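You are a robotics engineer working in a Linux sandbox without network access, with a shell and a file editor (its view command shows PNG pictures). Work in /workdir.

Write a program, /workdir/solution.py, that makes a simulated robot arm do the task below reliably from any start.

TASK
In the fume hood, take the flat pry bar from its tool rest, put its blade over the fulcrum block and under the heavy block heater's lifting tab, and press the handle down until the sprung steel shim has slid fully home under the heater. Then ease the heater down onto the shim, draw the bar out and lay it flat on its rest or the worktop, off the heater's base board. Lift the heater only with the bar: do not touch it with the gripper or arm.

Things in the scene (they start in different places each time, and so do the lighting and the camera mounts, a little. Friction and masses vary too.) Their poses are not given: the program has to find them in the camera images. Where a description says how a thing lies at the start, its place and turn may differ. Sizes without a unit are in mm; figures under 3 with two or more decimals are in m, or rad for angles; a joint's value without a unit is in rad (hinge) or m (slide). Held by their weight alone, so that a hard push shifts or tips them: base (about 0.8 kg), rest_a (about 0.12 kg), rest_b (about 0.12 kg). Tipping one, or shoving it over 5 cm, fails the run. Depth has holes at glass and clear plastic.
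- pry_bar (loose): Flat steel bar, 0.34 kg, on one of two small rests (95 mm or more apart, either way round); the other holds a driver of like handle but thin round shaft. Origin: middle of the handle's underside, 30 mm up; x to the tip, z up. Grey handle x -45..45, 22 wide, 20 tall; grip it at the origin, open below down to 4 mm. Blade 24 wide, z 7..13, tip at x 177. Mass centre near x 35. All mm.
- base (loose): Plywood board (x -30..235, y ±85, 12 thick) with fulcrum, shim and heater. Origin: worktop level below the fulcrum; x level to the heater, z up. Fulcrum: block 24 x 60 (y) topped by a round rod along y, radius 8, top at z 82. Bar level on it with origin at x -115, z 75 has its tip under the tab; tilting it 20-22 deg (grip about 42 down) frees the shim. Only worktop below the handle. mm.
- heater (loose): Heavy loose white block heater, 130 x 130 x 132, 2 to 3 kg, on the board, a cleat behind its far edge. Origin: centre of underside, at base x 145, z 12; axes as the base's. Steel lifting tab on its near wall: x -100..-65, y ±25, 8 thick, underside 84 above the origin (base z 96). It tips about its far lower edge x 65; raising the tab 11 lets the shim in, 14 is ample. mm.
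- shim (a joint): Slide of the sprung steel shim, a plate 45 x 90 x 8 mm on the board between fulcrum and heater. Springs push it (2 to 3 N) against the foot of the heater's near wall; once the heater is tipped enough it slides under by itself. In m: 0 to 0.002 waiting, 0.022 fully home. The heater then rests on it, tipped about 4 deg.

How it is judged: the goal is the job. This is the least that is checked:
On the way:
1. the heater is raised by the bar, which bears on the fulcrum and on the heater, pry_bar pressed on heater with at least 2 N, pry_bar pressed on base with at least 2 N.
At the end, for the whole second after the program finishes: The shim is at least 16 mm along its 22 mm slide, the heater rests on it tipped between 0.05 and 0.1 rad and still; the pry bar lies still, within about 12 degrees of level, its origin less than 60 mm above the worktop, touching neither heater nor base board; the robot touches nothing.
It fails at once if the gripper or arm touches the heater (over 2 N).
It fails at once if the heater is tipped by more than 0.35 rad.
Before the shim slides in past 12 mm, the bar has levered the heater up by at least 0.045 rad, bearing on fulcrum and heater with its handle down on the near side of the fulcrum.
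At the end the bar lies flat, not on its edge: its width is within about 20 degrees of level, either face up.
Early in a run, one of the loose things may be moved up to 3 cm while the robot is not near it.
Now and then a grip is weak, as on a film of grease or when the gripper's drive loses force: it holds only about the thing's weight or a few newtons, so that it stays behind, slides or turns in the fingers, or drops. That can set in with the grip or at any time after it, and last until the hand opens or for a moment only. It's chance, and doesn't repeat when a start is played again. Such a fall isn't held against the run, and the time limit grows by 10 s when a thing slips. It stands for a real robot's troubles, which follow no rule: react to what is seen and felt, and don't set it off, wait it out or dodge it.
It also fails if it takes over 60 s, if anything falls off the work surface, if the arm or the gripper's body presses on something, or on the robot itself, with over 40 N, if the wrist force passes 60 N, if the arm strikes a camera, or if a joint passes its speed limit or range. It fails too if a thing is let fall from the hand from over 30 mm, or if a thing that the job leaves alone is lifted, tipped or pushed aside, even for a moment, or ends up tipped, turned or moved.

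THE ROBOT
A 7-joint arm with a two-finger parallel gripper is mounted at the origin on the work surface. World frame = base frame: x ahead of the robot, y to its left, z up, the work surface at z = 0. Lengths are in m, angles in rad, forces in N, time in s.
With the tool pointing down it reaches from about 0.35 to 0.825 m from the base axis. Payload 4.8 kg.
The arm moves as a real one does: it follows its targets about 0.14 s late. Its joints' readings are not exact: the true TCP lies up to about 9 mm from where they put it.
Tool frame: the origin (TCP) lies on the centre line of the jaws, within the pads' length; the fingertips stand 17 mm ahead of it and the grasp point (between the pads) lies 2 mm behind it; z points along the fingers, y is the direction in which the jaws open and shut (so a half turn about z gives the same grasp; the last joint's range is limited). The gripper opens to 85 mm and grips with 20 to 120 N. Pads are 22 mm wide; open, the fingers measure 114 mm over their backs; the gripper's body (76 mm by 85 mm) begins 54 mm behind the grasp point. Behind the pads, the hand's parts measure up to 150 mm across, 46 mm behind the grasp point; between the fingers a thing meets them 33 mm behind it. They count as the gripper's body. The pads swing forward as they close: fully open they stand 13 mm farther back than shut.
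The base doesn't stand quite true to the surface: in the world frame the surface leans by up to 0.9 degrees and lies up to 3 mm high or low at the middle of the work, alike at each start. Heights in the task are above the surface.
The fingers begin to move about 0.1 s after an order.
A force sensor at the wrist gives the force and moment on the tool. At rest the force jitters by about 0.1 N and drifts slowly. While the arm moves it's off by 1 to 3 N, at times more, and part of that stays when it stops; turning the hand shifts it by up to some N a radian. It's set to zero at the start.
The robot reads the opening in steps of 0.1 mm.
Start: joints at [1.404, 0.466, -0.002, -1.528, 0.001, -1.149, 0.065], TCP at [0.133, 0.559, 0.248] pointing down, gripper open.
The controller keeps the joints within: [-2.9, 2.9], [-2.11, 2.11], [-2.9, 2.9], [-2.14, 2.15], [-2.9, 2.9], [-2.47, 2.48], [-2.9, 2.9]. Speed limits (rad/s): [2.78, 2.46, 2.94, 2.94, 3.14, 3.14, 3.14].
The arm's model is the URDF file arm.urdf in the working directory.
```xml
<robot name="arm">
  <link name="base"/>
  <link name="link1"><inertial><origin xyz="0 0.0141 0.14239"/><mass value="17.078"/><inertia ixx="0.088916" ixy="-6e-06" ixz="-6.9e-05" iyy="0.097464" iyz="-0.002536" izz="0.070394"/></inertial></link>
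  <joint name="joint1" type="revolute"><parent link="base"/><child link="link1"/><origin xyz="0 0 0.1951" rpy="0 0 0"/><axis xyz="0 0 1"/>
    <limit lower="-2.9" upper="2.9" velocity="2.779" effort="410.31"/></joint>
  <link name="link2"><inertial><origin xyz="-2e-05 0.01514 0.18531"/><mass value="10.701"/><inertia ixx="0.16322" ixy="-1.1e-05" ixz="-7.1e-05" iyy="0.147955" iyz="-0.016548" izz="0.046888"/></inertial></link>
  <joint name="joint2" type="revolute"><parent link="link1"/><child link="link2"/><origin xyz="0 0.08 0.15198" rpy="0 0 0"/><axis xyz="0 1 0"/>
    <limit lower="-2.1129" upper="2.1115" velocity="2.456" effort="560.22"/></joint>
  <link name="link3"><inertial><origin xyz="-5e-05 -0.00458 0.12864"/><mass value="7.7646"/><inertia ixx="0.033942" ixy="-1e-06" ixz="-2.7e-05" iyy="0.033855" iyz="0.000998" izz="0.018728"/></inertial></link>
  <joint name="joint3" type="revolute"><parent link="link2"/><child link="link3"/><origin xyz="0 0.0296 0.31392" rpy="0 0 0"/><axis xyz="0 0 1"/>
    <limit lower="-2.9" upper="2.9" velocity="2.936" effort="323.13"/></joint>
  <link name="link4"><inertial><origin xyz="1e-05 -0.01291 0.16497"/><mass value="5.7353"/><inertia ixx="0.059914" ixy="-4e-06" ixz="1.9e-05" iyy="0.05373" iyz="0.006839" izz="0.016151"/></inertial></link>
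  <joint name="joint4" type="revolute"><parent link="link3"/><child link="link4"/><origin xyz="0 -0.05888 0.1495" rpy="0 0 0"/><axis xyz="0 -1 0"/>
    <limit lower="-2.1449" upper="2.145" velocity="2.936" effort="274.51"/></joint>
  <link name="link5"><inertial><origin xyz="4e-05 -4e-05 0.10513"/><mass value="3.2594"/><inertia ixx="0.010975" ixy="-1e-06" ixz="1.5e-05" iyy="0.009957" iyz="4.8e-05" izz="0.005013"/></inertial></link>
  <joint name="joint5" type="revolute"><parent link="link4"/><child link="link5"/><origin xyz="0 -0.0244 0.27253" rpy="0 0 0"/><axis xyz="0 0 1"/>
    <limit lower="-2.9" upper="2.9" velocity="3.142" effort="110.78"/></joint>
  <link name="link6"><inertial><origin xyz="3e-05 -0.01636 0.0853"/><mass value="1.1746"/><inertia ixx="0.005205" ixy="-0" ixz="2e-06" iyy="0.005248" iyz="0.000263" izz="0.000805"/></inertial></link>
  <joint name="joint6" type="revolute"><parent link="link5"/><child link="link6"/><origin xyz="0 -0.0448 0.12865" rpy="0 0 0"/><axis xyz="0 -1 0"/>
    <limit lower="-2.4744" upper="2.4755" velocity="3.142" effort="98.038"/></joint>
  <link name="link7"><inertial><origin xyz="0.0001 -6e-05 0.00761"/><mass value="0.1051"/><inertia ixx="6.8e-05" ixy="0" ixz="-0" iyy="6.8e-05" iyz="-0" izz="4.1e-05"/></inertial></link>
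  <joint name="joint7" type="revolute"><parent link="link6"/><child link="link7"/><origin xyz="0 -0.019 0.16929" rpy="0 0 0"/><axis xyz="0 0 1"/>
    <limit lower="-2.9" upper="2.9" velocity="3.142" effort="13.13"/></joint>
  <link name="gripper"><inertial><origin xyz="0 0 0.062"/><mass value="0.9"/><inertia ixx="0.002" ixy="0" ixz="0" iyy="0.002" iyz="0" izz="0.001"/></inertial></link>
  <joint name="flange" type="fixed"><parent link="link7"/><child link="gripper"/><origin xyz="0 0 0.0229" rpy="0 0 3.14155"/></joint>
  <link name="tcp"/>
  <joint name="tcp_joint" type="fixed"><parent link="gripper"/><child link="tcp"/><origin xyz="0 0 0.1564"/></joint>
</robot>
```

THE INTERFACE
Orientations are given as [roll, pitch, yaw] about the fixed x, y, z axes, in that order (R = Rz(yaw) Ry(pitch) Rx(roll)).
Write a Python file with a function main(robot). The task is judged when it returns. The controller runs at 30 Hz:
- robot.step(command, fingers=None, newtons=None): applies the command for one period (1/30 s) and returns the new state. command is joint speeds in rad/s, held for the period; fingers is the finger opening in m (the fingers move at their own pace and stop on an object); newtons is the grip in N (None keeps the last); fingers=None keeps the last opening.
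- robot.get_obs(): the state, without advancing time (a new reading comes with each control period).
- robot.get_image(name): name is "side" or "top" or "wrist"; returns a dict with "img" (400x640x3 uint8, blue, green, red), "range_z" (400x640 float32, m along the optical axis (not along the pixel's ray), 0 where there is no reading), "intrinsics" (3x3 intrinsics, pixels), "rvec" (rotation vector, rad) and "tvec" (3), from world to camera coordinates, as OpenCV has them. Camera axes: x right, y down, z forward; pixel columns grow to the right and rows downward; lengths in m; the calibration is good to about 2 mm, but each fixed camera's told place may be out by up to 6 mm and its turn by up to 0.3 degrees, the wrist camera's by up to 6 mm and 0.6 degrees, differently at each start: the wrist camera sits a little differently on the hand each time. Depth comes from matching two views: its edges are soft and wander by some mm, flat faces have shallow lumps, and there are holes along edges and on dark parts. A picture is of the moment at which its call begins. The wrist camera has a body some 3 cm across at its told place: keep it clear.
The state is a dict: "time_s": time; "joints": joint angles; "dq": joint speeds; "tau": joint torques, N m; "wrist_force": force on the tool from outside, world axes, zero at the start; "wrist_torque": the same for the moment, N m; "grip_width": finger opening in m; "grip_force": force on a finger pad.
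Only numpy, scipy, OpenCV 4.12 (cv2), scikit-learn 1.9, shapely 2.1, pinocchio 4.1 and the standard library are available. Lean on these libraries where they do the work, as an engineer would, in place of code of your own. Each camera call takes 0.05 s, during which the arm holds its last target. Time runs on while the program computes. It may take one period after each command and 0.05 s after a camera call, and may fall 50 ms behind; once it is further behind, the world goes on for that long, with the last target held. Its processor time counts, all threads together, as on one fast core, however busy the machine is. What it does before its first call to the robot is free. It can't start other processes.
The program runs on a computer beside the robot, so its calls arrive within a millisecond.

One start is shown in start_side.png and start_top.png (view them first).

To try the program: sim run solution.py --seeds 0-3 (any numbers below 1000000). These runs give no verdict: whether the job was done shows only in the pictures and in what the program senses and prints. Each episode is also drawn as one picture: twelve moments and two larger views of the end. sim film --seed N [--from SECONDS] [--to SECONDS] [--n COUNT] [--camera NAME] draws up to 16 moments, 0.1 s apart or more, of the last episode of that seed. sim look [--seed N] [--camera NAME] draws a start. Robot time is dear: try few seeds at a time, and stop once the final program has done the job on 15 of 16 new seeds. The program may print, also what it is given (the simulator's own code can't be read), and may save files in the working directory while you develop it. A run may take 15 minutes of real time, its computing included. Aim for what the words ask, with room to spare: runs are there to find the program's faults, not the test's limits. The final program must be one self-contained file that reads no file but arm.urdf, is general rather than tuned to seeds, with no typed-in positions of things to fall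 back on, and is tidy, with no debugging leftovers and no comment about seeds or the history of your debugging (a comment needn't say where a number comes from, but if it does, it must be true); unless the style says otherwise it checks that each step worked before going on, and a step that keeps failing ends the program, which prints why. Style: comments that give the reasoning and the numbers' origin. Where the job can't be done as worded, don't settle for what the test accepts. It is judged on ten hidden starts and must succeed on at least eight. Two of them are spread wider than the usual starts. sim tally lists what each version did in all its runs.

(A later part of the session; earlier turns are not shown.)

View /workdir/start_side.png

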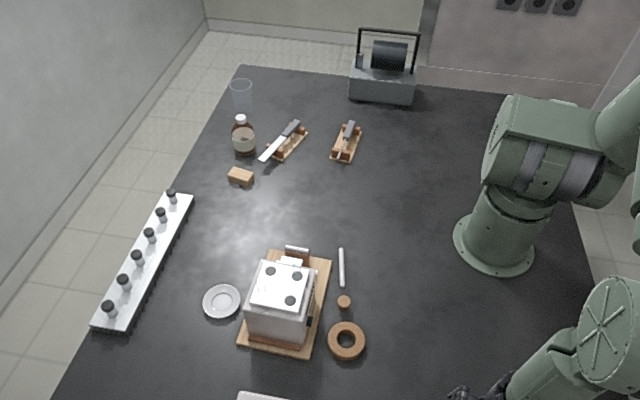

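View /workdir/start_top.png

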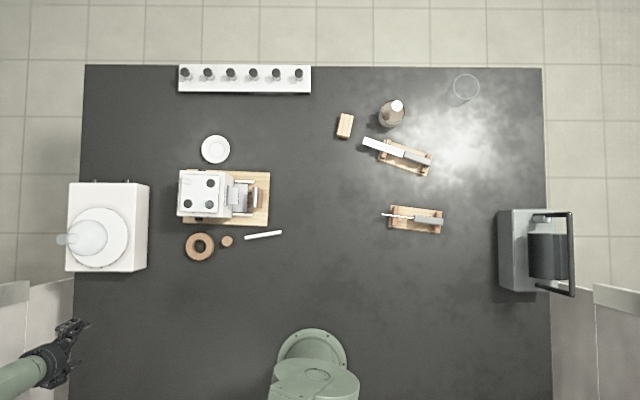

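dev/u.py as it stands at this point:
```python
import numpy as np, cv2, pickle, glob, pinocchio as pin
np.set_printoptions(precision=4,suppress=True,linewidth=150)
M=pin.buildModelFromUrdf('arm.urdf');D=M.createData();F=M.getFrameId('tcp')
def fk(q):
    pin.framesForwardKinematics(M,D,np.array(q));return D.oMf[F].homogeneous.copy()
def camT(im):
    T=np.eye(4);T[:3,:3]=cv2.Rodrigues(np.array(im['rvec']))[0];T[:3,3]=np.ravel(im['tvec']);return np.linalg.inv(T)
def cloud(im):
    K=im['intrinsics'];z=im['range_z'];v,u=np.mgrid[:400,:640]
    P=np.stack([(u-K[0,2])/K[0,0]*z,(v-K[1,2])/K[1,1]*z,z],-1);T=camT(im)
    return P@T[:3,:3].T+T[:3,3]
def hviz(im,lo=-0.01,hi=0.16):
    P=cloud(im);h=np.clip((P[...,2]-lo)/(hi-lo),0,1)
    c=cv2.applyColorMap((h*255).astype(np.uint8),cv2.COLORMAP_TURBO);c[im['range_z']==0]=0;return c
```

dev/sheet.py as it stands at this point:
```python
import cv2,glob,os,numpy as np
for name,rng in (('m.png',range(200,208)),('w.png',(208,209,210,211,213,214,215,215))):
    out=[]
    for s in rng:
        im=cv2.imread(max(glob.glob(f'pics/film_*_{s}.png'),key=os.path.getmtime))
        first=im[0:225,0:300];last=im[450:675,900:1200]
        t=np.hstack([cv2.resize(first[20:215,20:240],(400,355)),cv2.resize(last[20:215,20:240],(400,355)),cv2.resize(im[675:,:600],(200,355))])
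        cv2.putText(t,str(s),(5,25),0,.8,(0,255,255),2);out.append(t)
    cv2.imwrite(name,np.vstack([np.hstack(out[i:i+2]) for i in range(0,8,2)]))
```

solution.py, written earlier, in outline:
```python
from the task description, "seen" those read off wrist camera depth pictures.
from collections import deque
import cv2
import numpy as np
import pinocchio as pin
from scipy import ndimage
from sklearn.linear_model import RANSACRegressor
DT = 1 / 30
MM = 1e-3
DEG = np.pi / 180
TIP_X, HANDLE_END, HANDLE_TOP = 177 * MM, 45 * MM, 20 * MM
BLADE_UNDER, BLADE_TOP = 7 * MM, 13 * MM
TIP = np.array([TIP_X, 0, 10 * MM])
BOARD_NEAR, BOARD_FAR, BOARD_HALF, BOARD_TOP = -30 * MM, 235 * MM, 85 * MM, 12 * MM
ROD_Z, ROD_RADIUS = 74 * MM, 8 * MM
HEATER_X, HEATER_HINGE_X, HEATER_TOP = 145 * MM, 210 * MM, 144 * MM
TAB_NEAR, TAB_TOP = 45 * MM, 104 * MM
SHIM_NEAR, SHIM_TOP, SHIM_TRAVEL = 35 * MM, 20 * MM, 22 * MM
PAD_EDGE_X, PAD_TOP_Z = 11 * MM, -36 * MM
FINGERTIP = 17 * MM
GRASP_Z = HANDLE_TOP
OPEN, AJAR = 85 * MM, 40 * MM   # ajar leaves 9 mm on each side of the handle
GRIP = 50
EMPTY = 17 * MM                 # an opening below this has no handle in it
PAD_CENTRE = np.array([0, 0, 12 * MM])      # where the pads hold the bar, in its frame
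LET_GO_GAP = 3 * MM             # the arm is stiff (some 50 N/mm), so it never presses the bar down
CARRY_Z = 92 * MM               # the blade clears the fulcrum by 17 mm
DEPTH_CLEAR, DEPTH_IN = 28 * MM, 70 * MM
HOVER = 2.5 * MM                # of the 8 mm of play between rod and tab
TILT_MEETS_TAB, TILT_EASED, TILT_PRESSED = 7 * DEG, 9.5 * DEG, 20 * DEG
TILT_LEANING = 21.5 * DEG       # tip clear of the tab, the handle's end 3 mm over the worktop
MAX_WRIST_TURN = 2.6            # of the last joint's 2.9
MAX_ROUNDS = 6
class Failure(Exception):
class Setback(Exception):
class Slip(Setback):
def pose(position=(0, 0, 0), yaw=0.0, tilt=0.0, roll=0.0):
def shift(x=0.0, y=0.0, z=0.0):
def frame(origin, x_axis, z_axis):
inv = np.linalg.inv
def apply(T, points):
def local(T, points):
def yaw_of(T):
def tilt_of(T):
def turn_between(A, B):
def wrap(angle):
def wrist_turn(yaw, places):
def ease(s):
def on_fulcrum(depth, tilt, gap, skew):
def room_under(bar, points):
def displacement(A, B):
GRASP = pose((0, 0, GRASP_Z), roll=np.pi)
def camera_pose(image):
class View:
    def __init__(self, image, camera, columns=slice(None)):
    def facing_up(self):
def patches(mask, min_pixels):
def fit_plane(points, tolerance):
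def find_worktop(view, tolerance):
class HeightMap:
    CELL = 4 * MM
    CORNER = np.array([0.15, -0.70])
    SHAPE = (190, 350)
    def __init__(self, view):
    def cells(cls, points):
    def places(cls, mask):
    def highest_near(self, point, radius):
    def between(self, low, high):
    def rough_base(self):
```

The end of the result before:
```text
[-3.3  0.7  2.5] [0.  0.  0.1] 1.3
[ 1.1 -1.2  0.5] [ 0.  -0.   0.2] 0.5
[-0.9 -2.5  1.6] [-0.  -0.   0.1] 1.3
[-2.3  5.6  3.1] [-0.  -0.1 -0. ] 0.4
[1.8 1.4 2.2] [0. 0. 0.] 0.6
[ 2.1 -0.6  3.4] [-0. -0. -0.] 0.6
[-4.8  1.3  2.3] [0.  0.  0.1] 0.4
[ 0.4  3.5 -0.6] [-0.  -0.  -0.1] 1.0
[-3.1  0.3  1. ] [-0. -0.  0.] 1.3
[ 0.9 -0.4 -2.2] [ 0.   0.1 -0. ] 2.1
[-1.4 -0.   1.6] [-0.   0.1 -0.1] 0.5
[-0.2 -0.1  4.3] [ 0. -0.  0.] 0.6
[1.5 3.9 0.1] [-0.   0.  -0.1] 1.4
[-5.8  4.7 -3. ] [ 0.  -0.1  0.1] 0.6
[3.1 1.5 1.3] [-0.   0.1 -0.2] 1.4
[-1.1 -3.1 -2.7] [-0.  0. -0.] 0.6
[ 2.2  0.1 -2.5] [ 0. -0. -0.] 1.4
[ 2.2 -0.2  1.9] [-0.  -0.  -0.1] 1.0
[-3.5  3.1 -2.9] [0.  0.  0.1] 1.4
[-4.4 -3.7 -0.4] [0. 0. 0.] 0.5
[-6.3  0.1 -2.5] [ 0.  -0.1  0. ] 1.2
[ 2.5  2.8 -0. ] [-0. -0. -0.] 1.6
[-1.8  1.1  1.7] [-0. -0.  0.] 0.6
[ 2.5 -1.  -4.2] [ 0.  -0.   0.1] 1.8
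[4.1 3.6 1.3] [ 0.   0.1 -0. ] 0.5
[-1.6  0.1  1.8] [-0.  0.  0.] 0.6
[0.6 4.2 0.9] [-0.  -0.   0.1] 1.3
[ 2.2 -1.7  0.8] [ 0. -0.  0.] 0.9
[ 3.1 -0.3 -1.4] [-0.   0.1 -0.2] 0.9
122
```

```bash
cd /workdir; python - <<'E' 2>&1 | grep -v -i "warn\|return\|ret ="
import sys;sys.path[:0]=['dev','.']
from u import *
import solution as S, v2
top,w,o=pickle.load(open(sorted(glob.glob('data/t*'))[-1],'rb'));T=fk(o['joints']);n=S.calibrate_mount(w,T)
for dx in (0,.0002,.0005,.001,.002):
    r=[]
    for M_ in (v2,S):
        try: r.append(((M_.calibrate_mount(w,T@S.shift(x=dx))-n)[:3,3]*1000).round(1))
        except IndexError: r.append('crash')
    print(dx,r)
E
sim run solution.py --seeds 212 | grep -v "printed:"; sim run solution.py --seeds 300-315 | grep -v "drawn\|printed:\|bar gripped"; sed -i "s/^for name,rng in .*/for name,rng in (('m.png',range(300,308)),('w.png',range(308,316))):/" dev/sheet.py; python dev/sheet.py
```

View /workdir/m.png

View /workdir/w.png

```text
0 [array([-0. , -0.1,  0. ]), array([0., 0., 0.])]
0.0002 [array([ 0. , -0.1,  0. ]), array([-0.,  0.,  0.])]
0.0005 ['crash', array([ 0.,  0., -0.])]
0.001 ['crash', array([0., 0., 0.])]
0.002 ['crash', array([-0.,  0.,  0.])]
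seed 212: ran (30.07 s, 0.25 s of it while the program computed)
  peaks (forces smoothed over 0.04 s; joint_speed as a share of its limit): {'wrist_N': 13.85, 'joint_speed': 0.75}
      3.2 s  shim 0.5 mm in, heater tipped -0.000 rad
      7.5 s  bar gripped
     18.9 s  load on the tip: 14.8 N pressed, 0.7 N eased back
     27.4 s  shim 21.2 mm in, heater tipped 0.075 rad
     28.7 s  done: the heater rests on the shim and the bar lies flat, clear of the board
seed 212 drawn, picture: /workdir/pics/film_96_212.png
1 run
seed 300: ran (29.17 s, 0.17 s of it while the program computed)
  peaks (forces smoothed over 0.04 s; joint_speed as a share of its limit): {'wrist_N': 12.55, 'joint_speed': 0.76}
      3.0 s  shim 0.8 mm in, heater tipped 0.001 rad
     18.3 s  load on the tip: 10.1 N pressed, 0.5 N eased back
     26.6 s  shim 21.3 mm in, heater tipped 0.077 rad
     27.8 s  done: the heater rests on the shim and the bar lies flat, clear of the board
seed 301: ran (29.72 s, 0.09 s of it while the program computed)
  peaks (forces smoothed over 0.04 s; joint_speed as a share of its limit): {'wrist_N': 14.93, 'joint_speed': 0.68}
      2.8 s  shim 0.6 mm in, heater tipped 0.000 rad
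     18.6 s  load on the tip: 12.1 N pressed, -0.0 N eased back
     27.1 s  shim 20.7 mm in, heater tipped 0.075 rad
     28.4 s  done: the heater rests on the shim and the bar lies flat, clear of the board
seed 302: ran (30.3 s, 0.1 s of it while the program computed)
  peaks (forces smoothed over 0.04 s; joint_speed as a share of its limit): {'wrist_N': 15.73, 'joint_speed': 0.73}
      3.2 s  shim 1.2 mm in, heater tipped 0.001 rad
     18.9 s  load on the tip: 13.7 N pressed, 0.5 N eased back
     27.7 s  shim 21.5 mm in, heater tipped 0.076 rad
     28.9 s  done: the heater rests on the shim and the bar lies flat, clear of the board
seed 303: ran (29.12 s, 0.08 s of it while the program computed)
  peaks (forces smoothed over 0.04 s; joint_speed as a share of its limit): {'wrist_N': 13.25, 'joint_speed': 0.74}
      3.0 s  shim 0.8 mm in, heater tipped -0.000 rad
     17.9 s  load on the tip: 13.2 N pressed, 0.7 N eased back
     26.5 s  shim 21.2 mm in, heater tipped 0.075 rad
     27.8 s  done: the heater rests on the shim and the bar lies flat, clear of the board
seed 304: ran (29.97 s, 0.17 s of it while the program computed)
  peaks (forces smoothed over 0.04 s; joint_speed as a share of its limit): {'wrist_N': 15.63, 'joint_speed': 0.69}
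      3.0 s  shim 1.1 mm in, heater tipped 0.002 rad
     19.3 s  load on the tip: 12.1 N pressed, 0.6 N eased back
     27.4 s  shim 21.3 mm in, heater tipped 0.078 rad
     28.6 s  done: the heater rests on the shim and the bar lies flat, clear of the board
seed 305: ran (31.53 s, 0.17 s of it while the program computed)
  peaks (forces smoothed over 0.04 s; joint_speed as a share of its limit): {'wrist_N': 15.12, 'joint_speed': 0.67}
      2.8 s  shim 0.8 mm in, heater tipped -0.001 rad
     20.2 s  load on the tip: 10.2 N pressed, 1.4 N eased back
     28.9 s  shim 21.9 mm in, heater tipped 0.075 rad
     30.2 s  done: the heater rests on the shim and the bar lies flat, clear of the board
seed 306: ran (29.92 s, 0.08 s of it while the program computed)
  peaks (forces smoothed over 0.04 s; joint_speed as a share of its limit): {'wrist_N': 22.5, 'joint_speed': 0.74}
      3.1 s  shim 1.3 mm in, heater tipped 0.002 rad
     17.9 s  load on the tip: 13.7 N pressed, -1.3 N eased back
     27.3 s  shim 22.2 mm in, heater tipped 0.077 rad
     28.6 s  done: the heater rests on the shim and the bar lies flat, clear of the board
seed 307: ran (29.68 s, 0.08 s of it while the program computed)
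  peaks (forces smoothed over 0.04 s; joint_speed as a share of its limit): {'wrist_N': 14.68, 'joint_speed': 0.69}
      3.1 s  shim 0.9 mm in, heater tipped 0.001 rad
     17.8 s  load on the tip: 14.6 N pressed, 1.2 N eased back
     26.9 s  shim 21.7 mm in, heater tipped 0.077 rad
     28.3 s  done: the heater rests on the shim and the bar lies flat, clear of the board
seed 308: ran (30.98 s, 0.13 s of it while the program computed)
  peaks (forces smoothed over 0.04 s; joint_speed as a share of its limit): {'wrist_N': 13.59, 'joint_speed': 0.72}
      2.9 s  shim 1.5 mm in, heater tipped 0.001 rad
     19.5 s  load on the tip: 11.7 N pressed, 1.9 N eased back
     28.3 s  shim 21.5 mm in, heater tipped 0.076 rad
     29.6 s  done: the heater rests on the shim and the bar lies flat, clear of the board
seed 309: ran (29.64 s, 0.07 s of it while the program computed)
  peaks (forces smoothed over 0.04 s; joint_speed as a share of its limit): {'wrist_N': 13.4, 'joint_speed': 0.76}
      3.2 s  shim 0.8 mm in, heater tipped -0.002 rad
      8.5 s  bar turned -10 degrees aside, for 36 mm of room around the handle
     18.7 s  load on the tip: 14.7 N pressed, 1.8 N eased back
     27.0 s  shim 20.6 mm in, heater tipped 0.073 rad
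     28.3 s  done: the heater rests on the shim and the bar lies flat, clear of the board
seed 310: ran (31.5 s, 0.18 s of it while the program computed)
  peaks (forces smoothed over 0.04 s; joint_speed as a share of its limit): {'wrist_N': 13.63, 'joint_speed': 0.54}
      2.9 s  shim 0.7 mm in, heater tipped -0.001 rad
     20.6 s  load on the tip: 11.2 N pressed, 2.7 N eased back
     28.9 s  shim 21.2 mm in, heater tipped 0.074 rad
     30.1 s  done: the heater rests on the shim and the bar lies flat, clear of the board
seed 311: ran (31.27 s, 0.18 s of it while the program computed)
  peaks (forces smoothed over 0.04 s; joint_speed as a share of its limit): {'wrist_N': 16.06, 'joint_speed': 0.68}
      3.0 s  shim 0.4 mm in, heater tipped -0.001 rad
     20.2 s  load on the tip: 12.0 N pressed, 1.8 N eased back
     28.6 s  shim 21.2 mm in, heater tipped 0.074 rad
     29.9 s  done: the heater rests on the shim and the bar lies flat, clear of the board
seed 312: ran (38.22 s, 0.2 s of it while the program computed)
  peaks (forces smoothed over 0.04 s; joint_speed as a share of its limit): {'wrist_N': 12.07, 'joint_speed': 0.76}
      3.1 s  shim 0.5 mm in, heater tipped -0.000 rad
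     16.0 s  setback: the bar has slid 3 mm and turned 0 degrees in the fingers
     22.6 s  shim 21.0 mm in, heater tipped 0.075 rad
     28.6 s  the bar has slid 4 mm and turned 5 degrees in the fingers, but it holds again
     35.6 s  shim 21.6 mm in, heater tipped 0.075 rad
     36.9 s  done: the heater rests on the shim and the bar lies flat, clear of the board
seed 313: ran (30.45 s, 0.18 s of it while the program computed)
  peaks (forces smoothed over 0.04 s; joint_speed as a share of its limit): {'wrist_N': 14.7, 'joint_speed': 0.74}
      3.1 s  shim 0.2 mm in, heater tipped -0.002 rad
     19.2 s  load on the tip: 9.9 N pressed, -0.1 N eased back
     27.9 s  shim 21.6 mm in, heater tipped 0.073 rad
     29.1 s  done: the heater rests on the shim and the bar lies flat, clear of the board
seed 314: ran (30.42 s, 0.19 s of it while the program computed)
  peaks (forces smoothed over 0.04 s; joint_speed as a share of its limit): {'wrist_N': 21.29, 'joint_speed': 0.55}
      3.0 s  shim 0.7 mm in, heater tipped 0.001 rad
     19.6 s  load on the tip: 16.0 N pressed, 1.5 N eased back
     27.8 s  shim 22.1 mm in, heater tipped 0.076 rad
     29.1 s  done: the heater rests on the shim and the bar lies flat, clear of the board
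seed 315: ran (30.7 s, 0.23 s of it while the program computed)
  peaks (forces smoothed over 0.04 s; joint_speed as a share of its limit): {'wrist_N': 16.24, 'joint_speed': 0.69}
      3.1 s  shim 0.6 mm in, heater tipped -0.003 rad
     18.7 s  load on the tip: 12.6 N pressed, 0.1 N eased back
     27.8 s  shim 20.9 mm in, heater tipped 0.072 rad
     29.4 s  done: the heater rests on the shim and the bar lies flat, clear of the board
16 run
```

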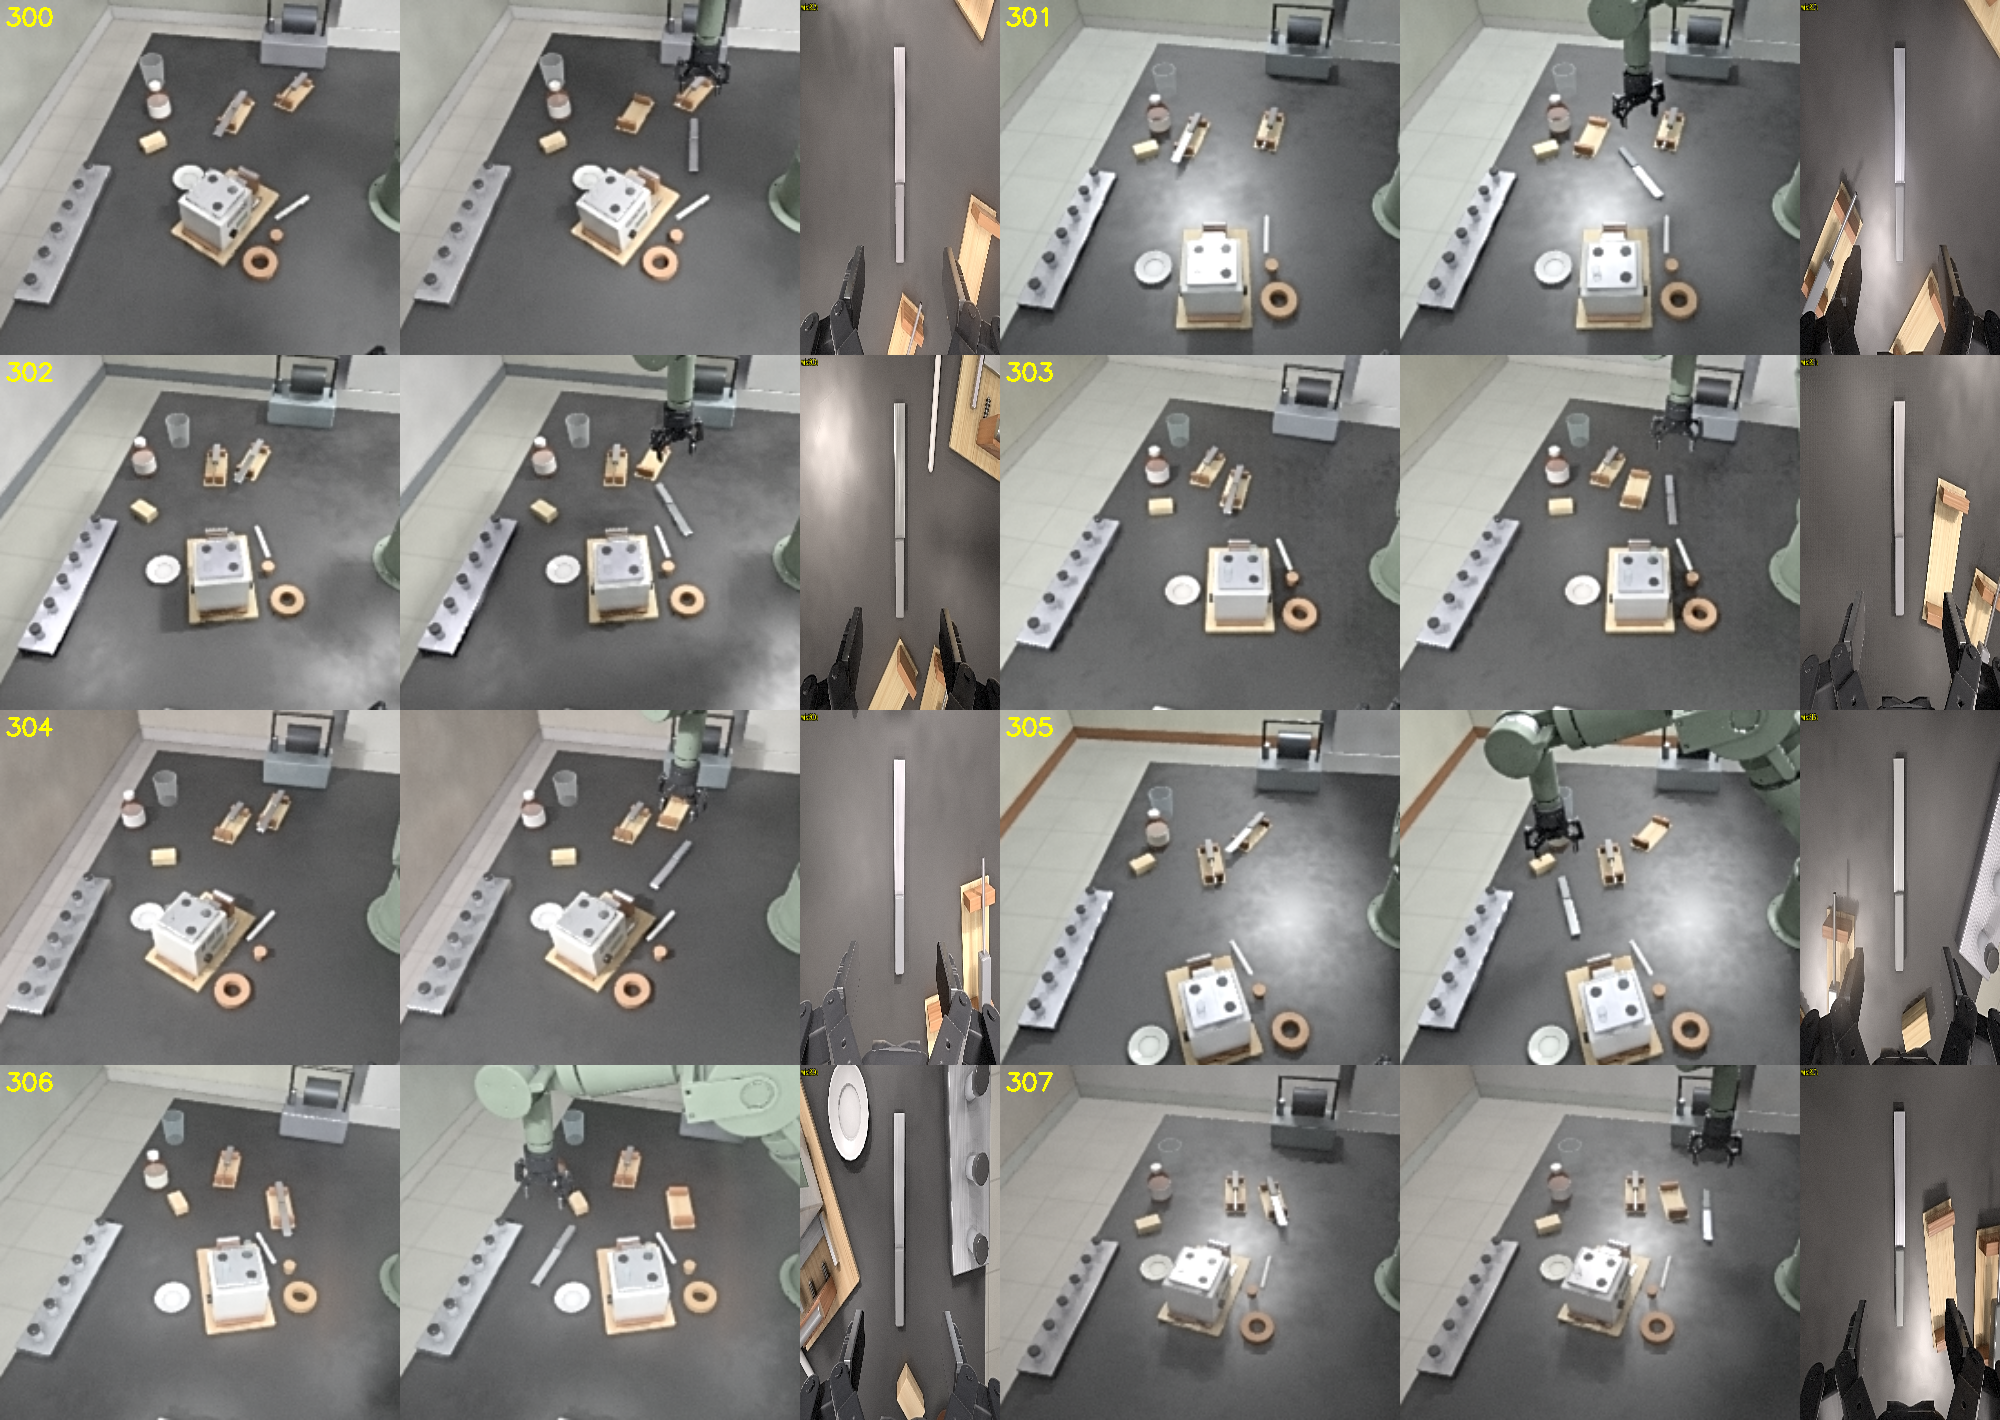

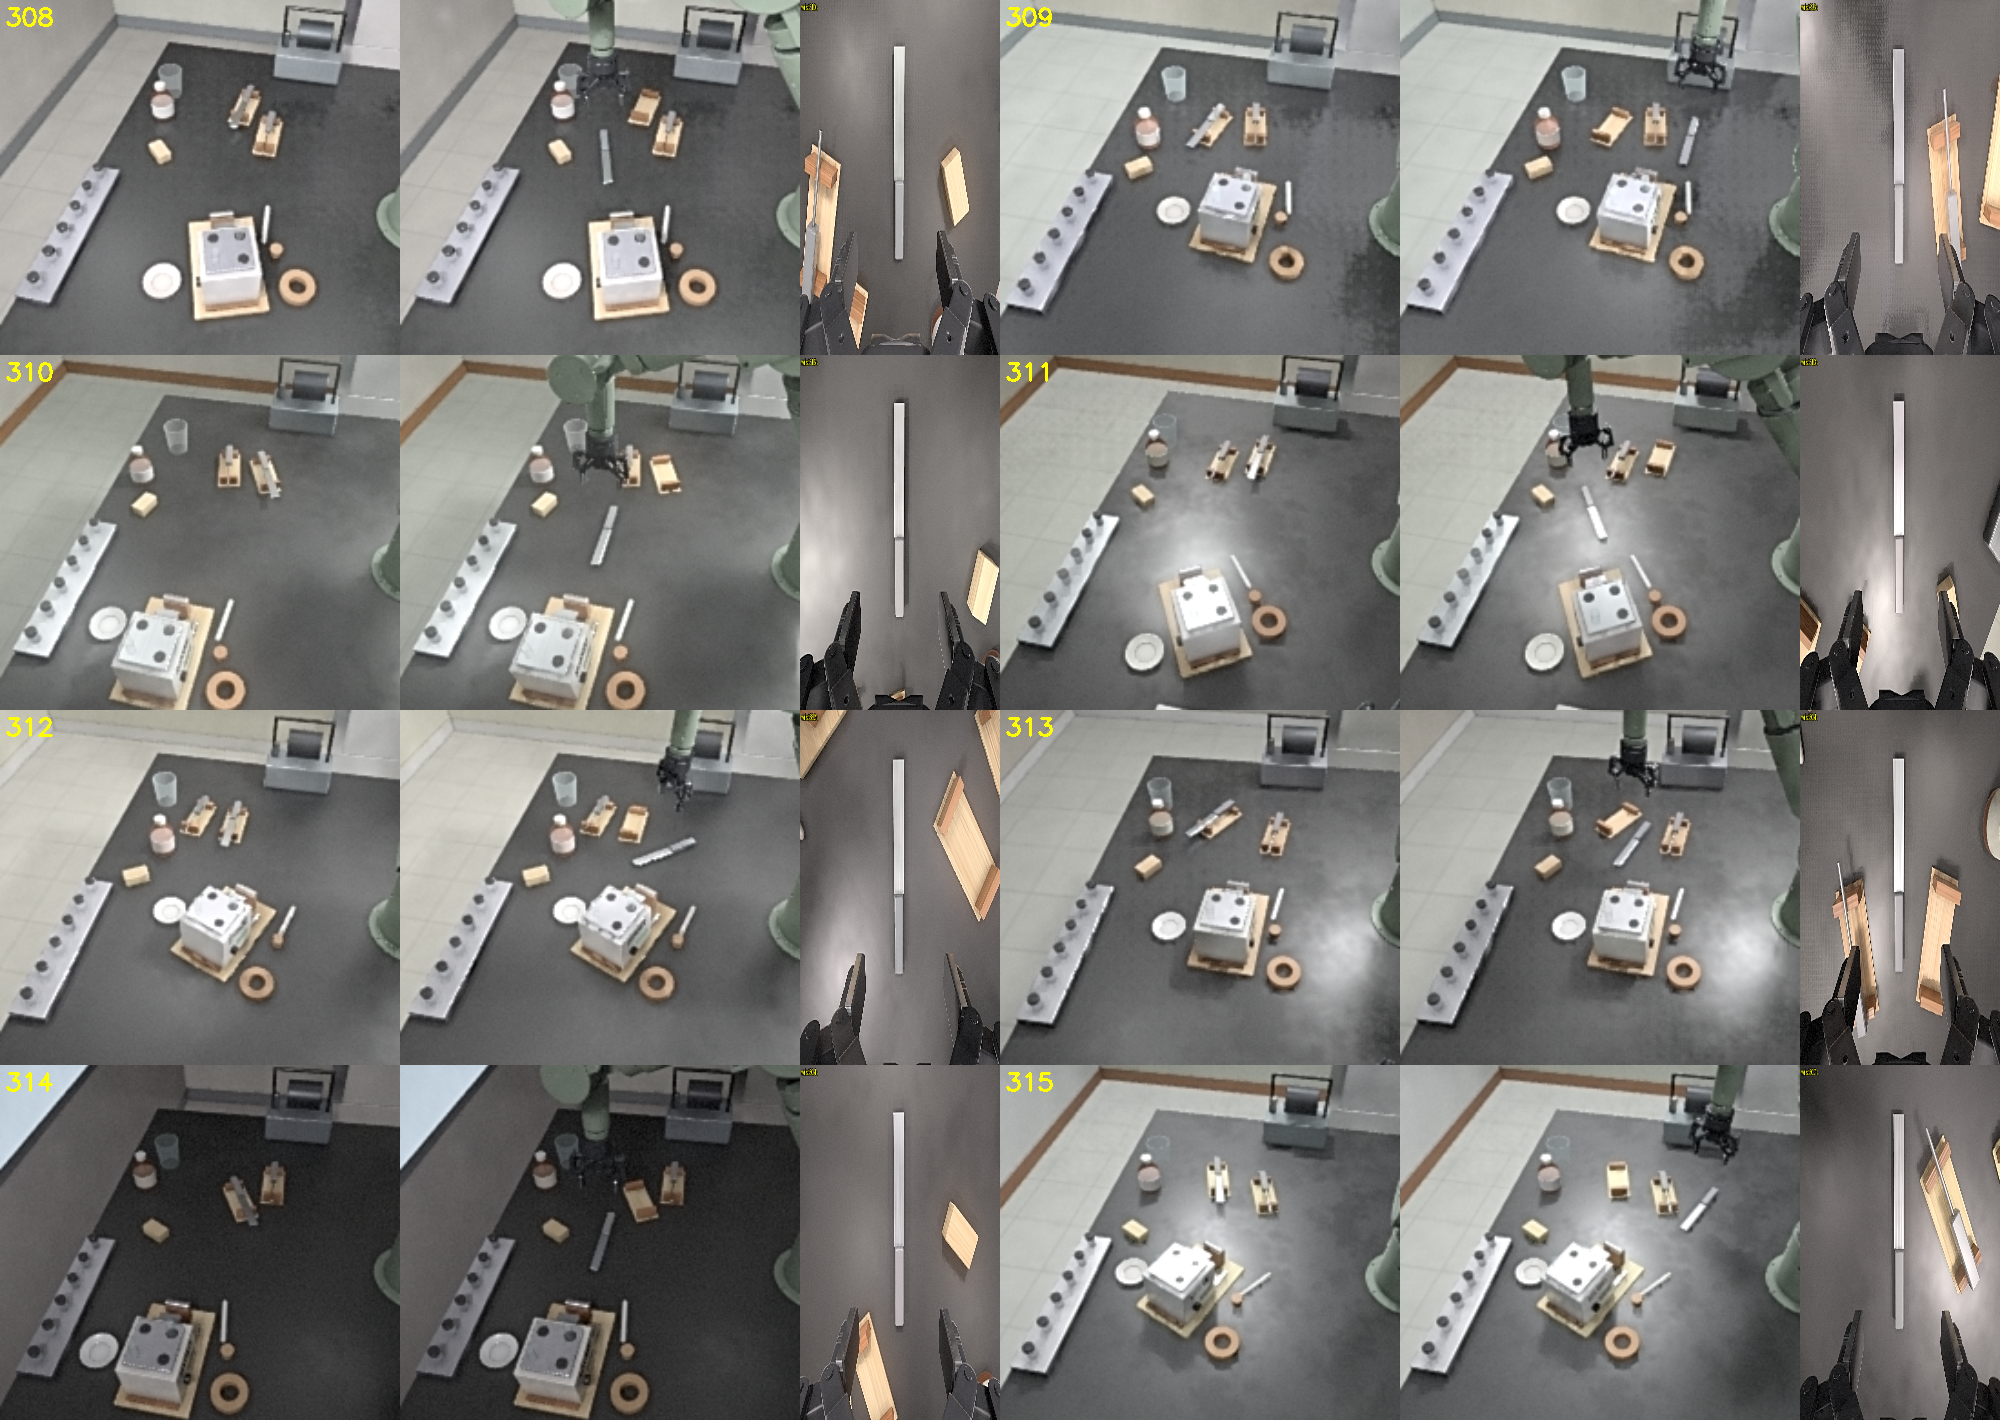

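```bash
cd /workdir; sim tally solution.py; grep -n "open(\|import " solution.py
```

```text
versions 1-15: 51 runs
version 16, dev/f_E.py: 3 runs, on seeds 17,103; peak wrist force 17 N, highest fall 12 mm, largest shift of a thing to be left alone 0 mm
version 17, dev/f_G.py: 1 runs, on seeds 13; peak wrist force 13 N, highest fall 16 mm, largest shift of a thing to be left alone 0 mm
version 18, dev/f_H.py: 1 runs, on seeds 15; peak wrist force 28 N, highest fall 46 mm, largest shift of a thing to be left alone 1 mm
version 19, dev/f_M.py: 1 runs, on seeds 13; peak wrist force 27 N, highest fall 0 mm, largest shift of a thing to be left alone 0 mm
version 20, dev/f_D.py: 1 runs, on seeds 19; peak wrist force 18 N, highest fall 55 mm, largest shift of a thing to be left alone 2 mm
version 21, solution.py: 16 runs, on seeds 100-115; peak wrist force 29 N, highest fall 26 mm, largest shift of a thing to be left alone 163 mm
version 22, dev/f_S20.py: 1 runs, on seeds 102; peak wrist force 17 N, highest fall 0 mm, largest shift of a thing to be left alone 0 mm
version 23, solution.py: 2 runs, on seeds 1,103; peak wrist force 14 N, highest fall 1 mm, largest shift of a thing to be left alone 0 mm
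version 24, dev/f_S-20.py: 1 runs, on seeds 104; peak wrist force 14 N, highest fall 1 mm, largest shift of a thing to be left alone 0 mm
version 25, dev/f_F.py: 1 runs, on seeds 1; peak wrist force 22 N, highest fall 35 mm, largest shift of a thing to be left alone 0 mm
version 26, solution.py: 16 runs, on seeds 200-215; peak wrist force 28 N, highest fall 0 mm, largest shift of a thing to be left alone 0 mm
version 27, solution.py as it stands: 17 runs, on seeds 212,300-315; peak wrist force 22 N, highest fall 1 mm, largest shift of a thing to be left alone 0 mm
10:from collections import deque
12:import cv2
13:import numpy as np
14:import pinocchio as pin
15:from scipy import ndimage
16:from sklearn.linear_model import RANSACRegressor
```

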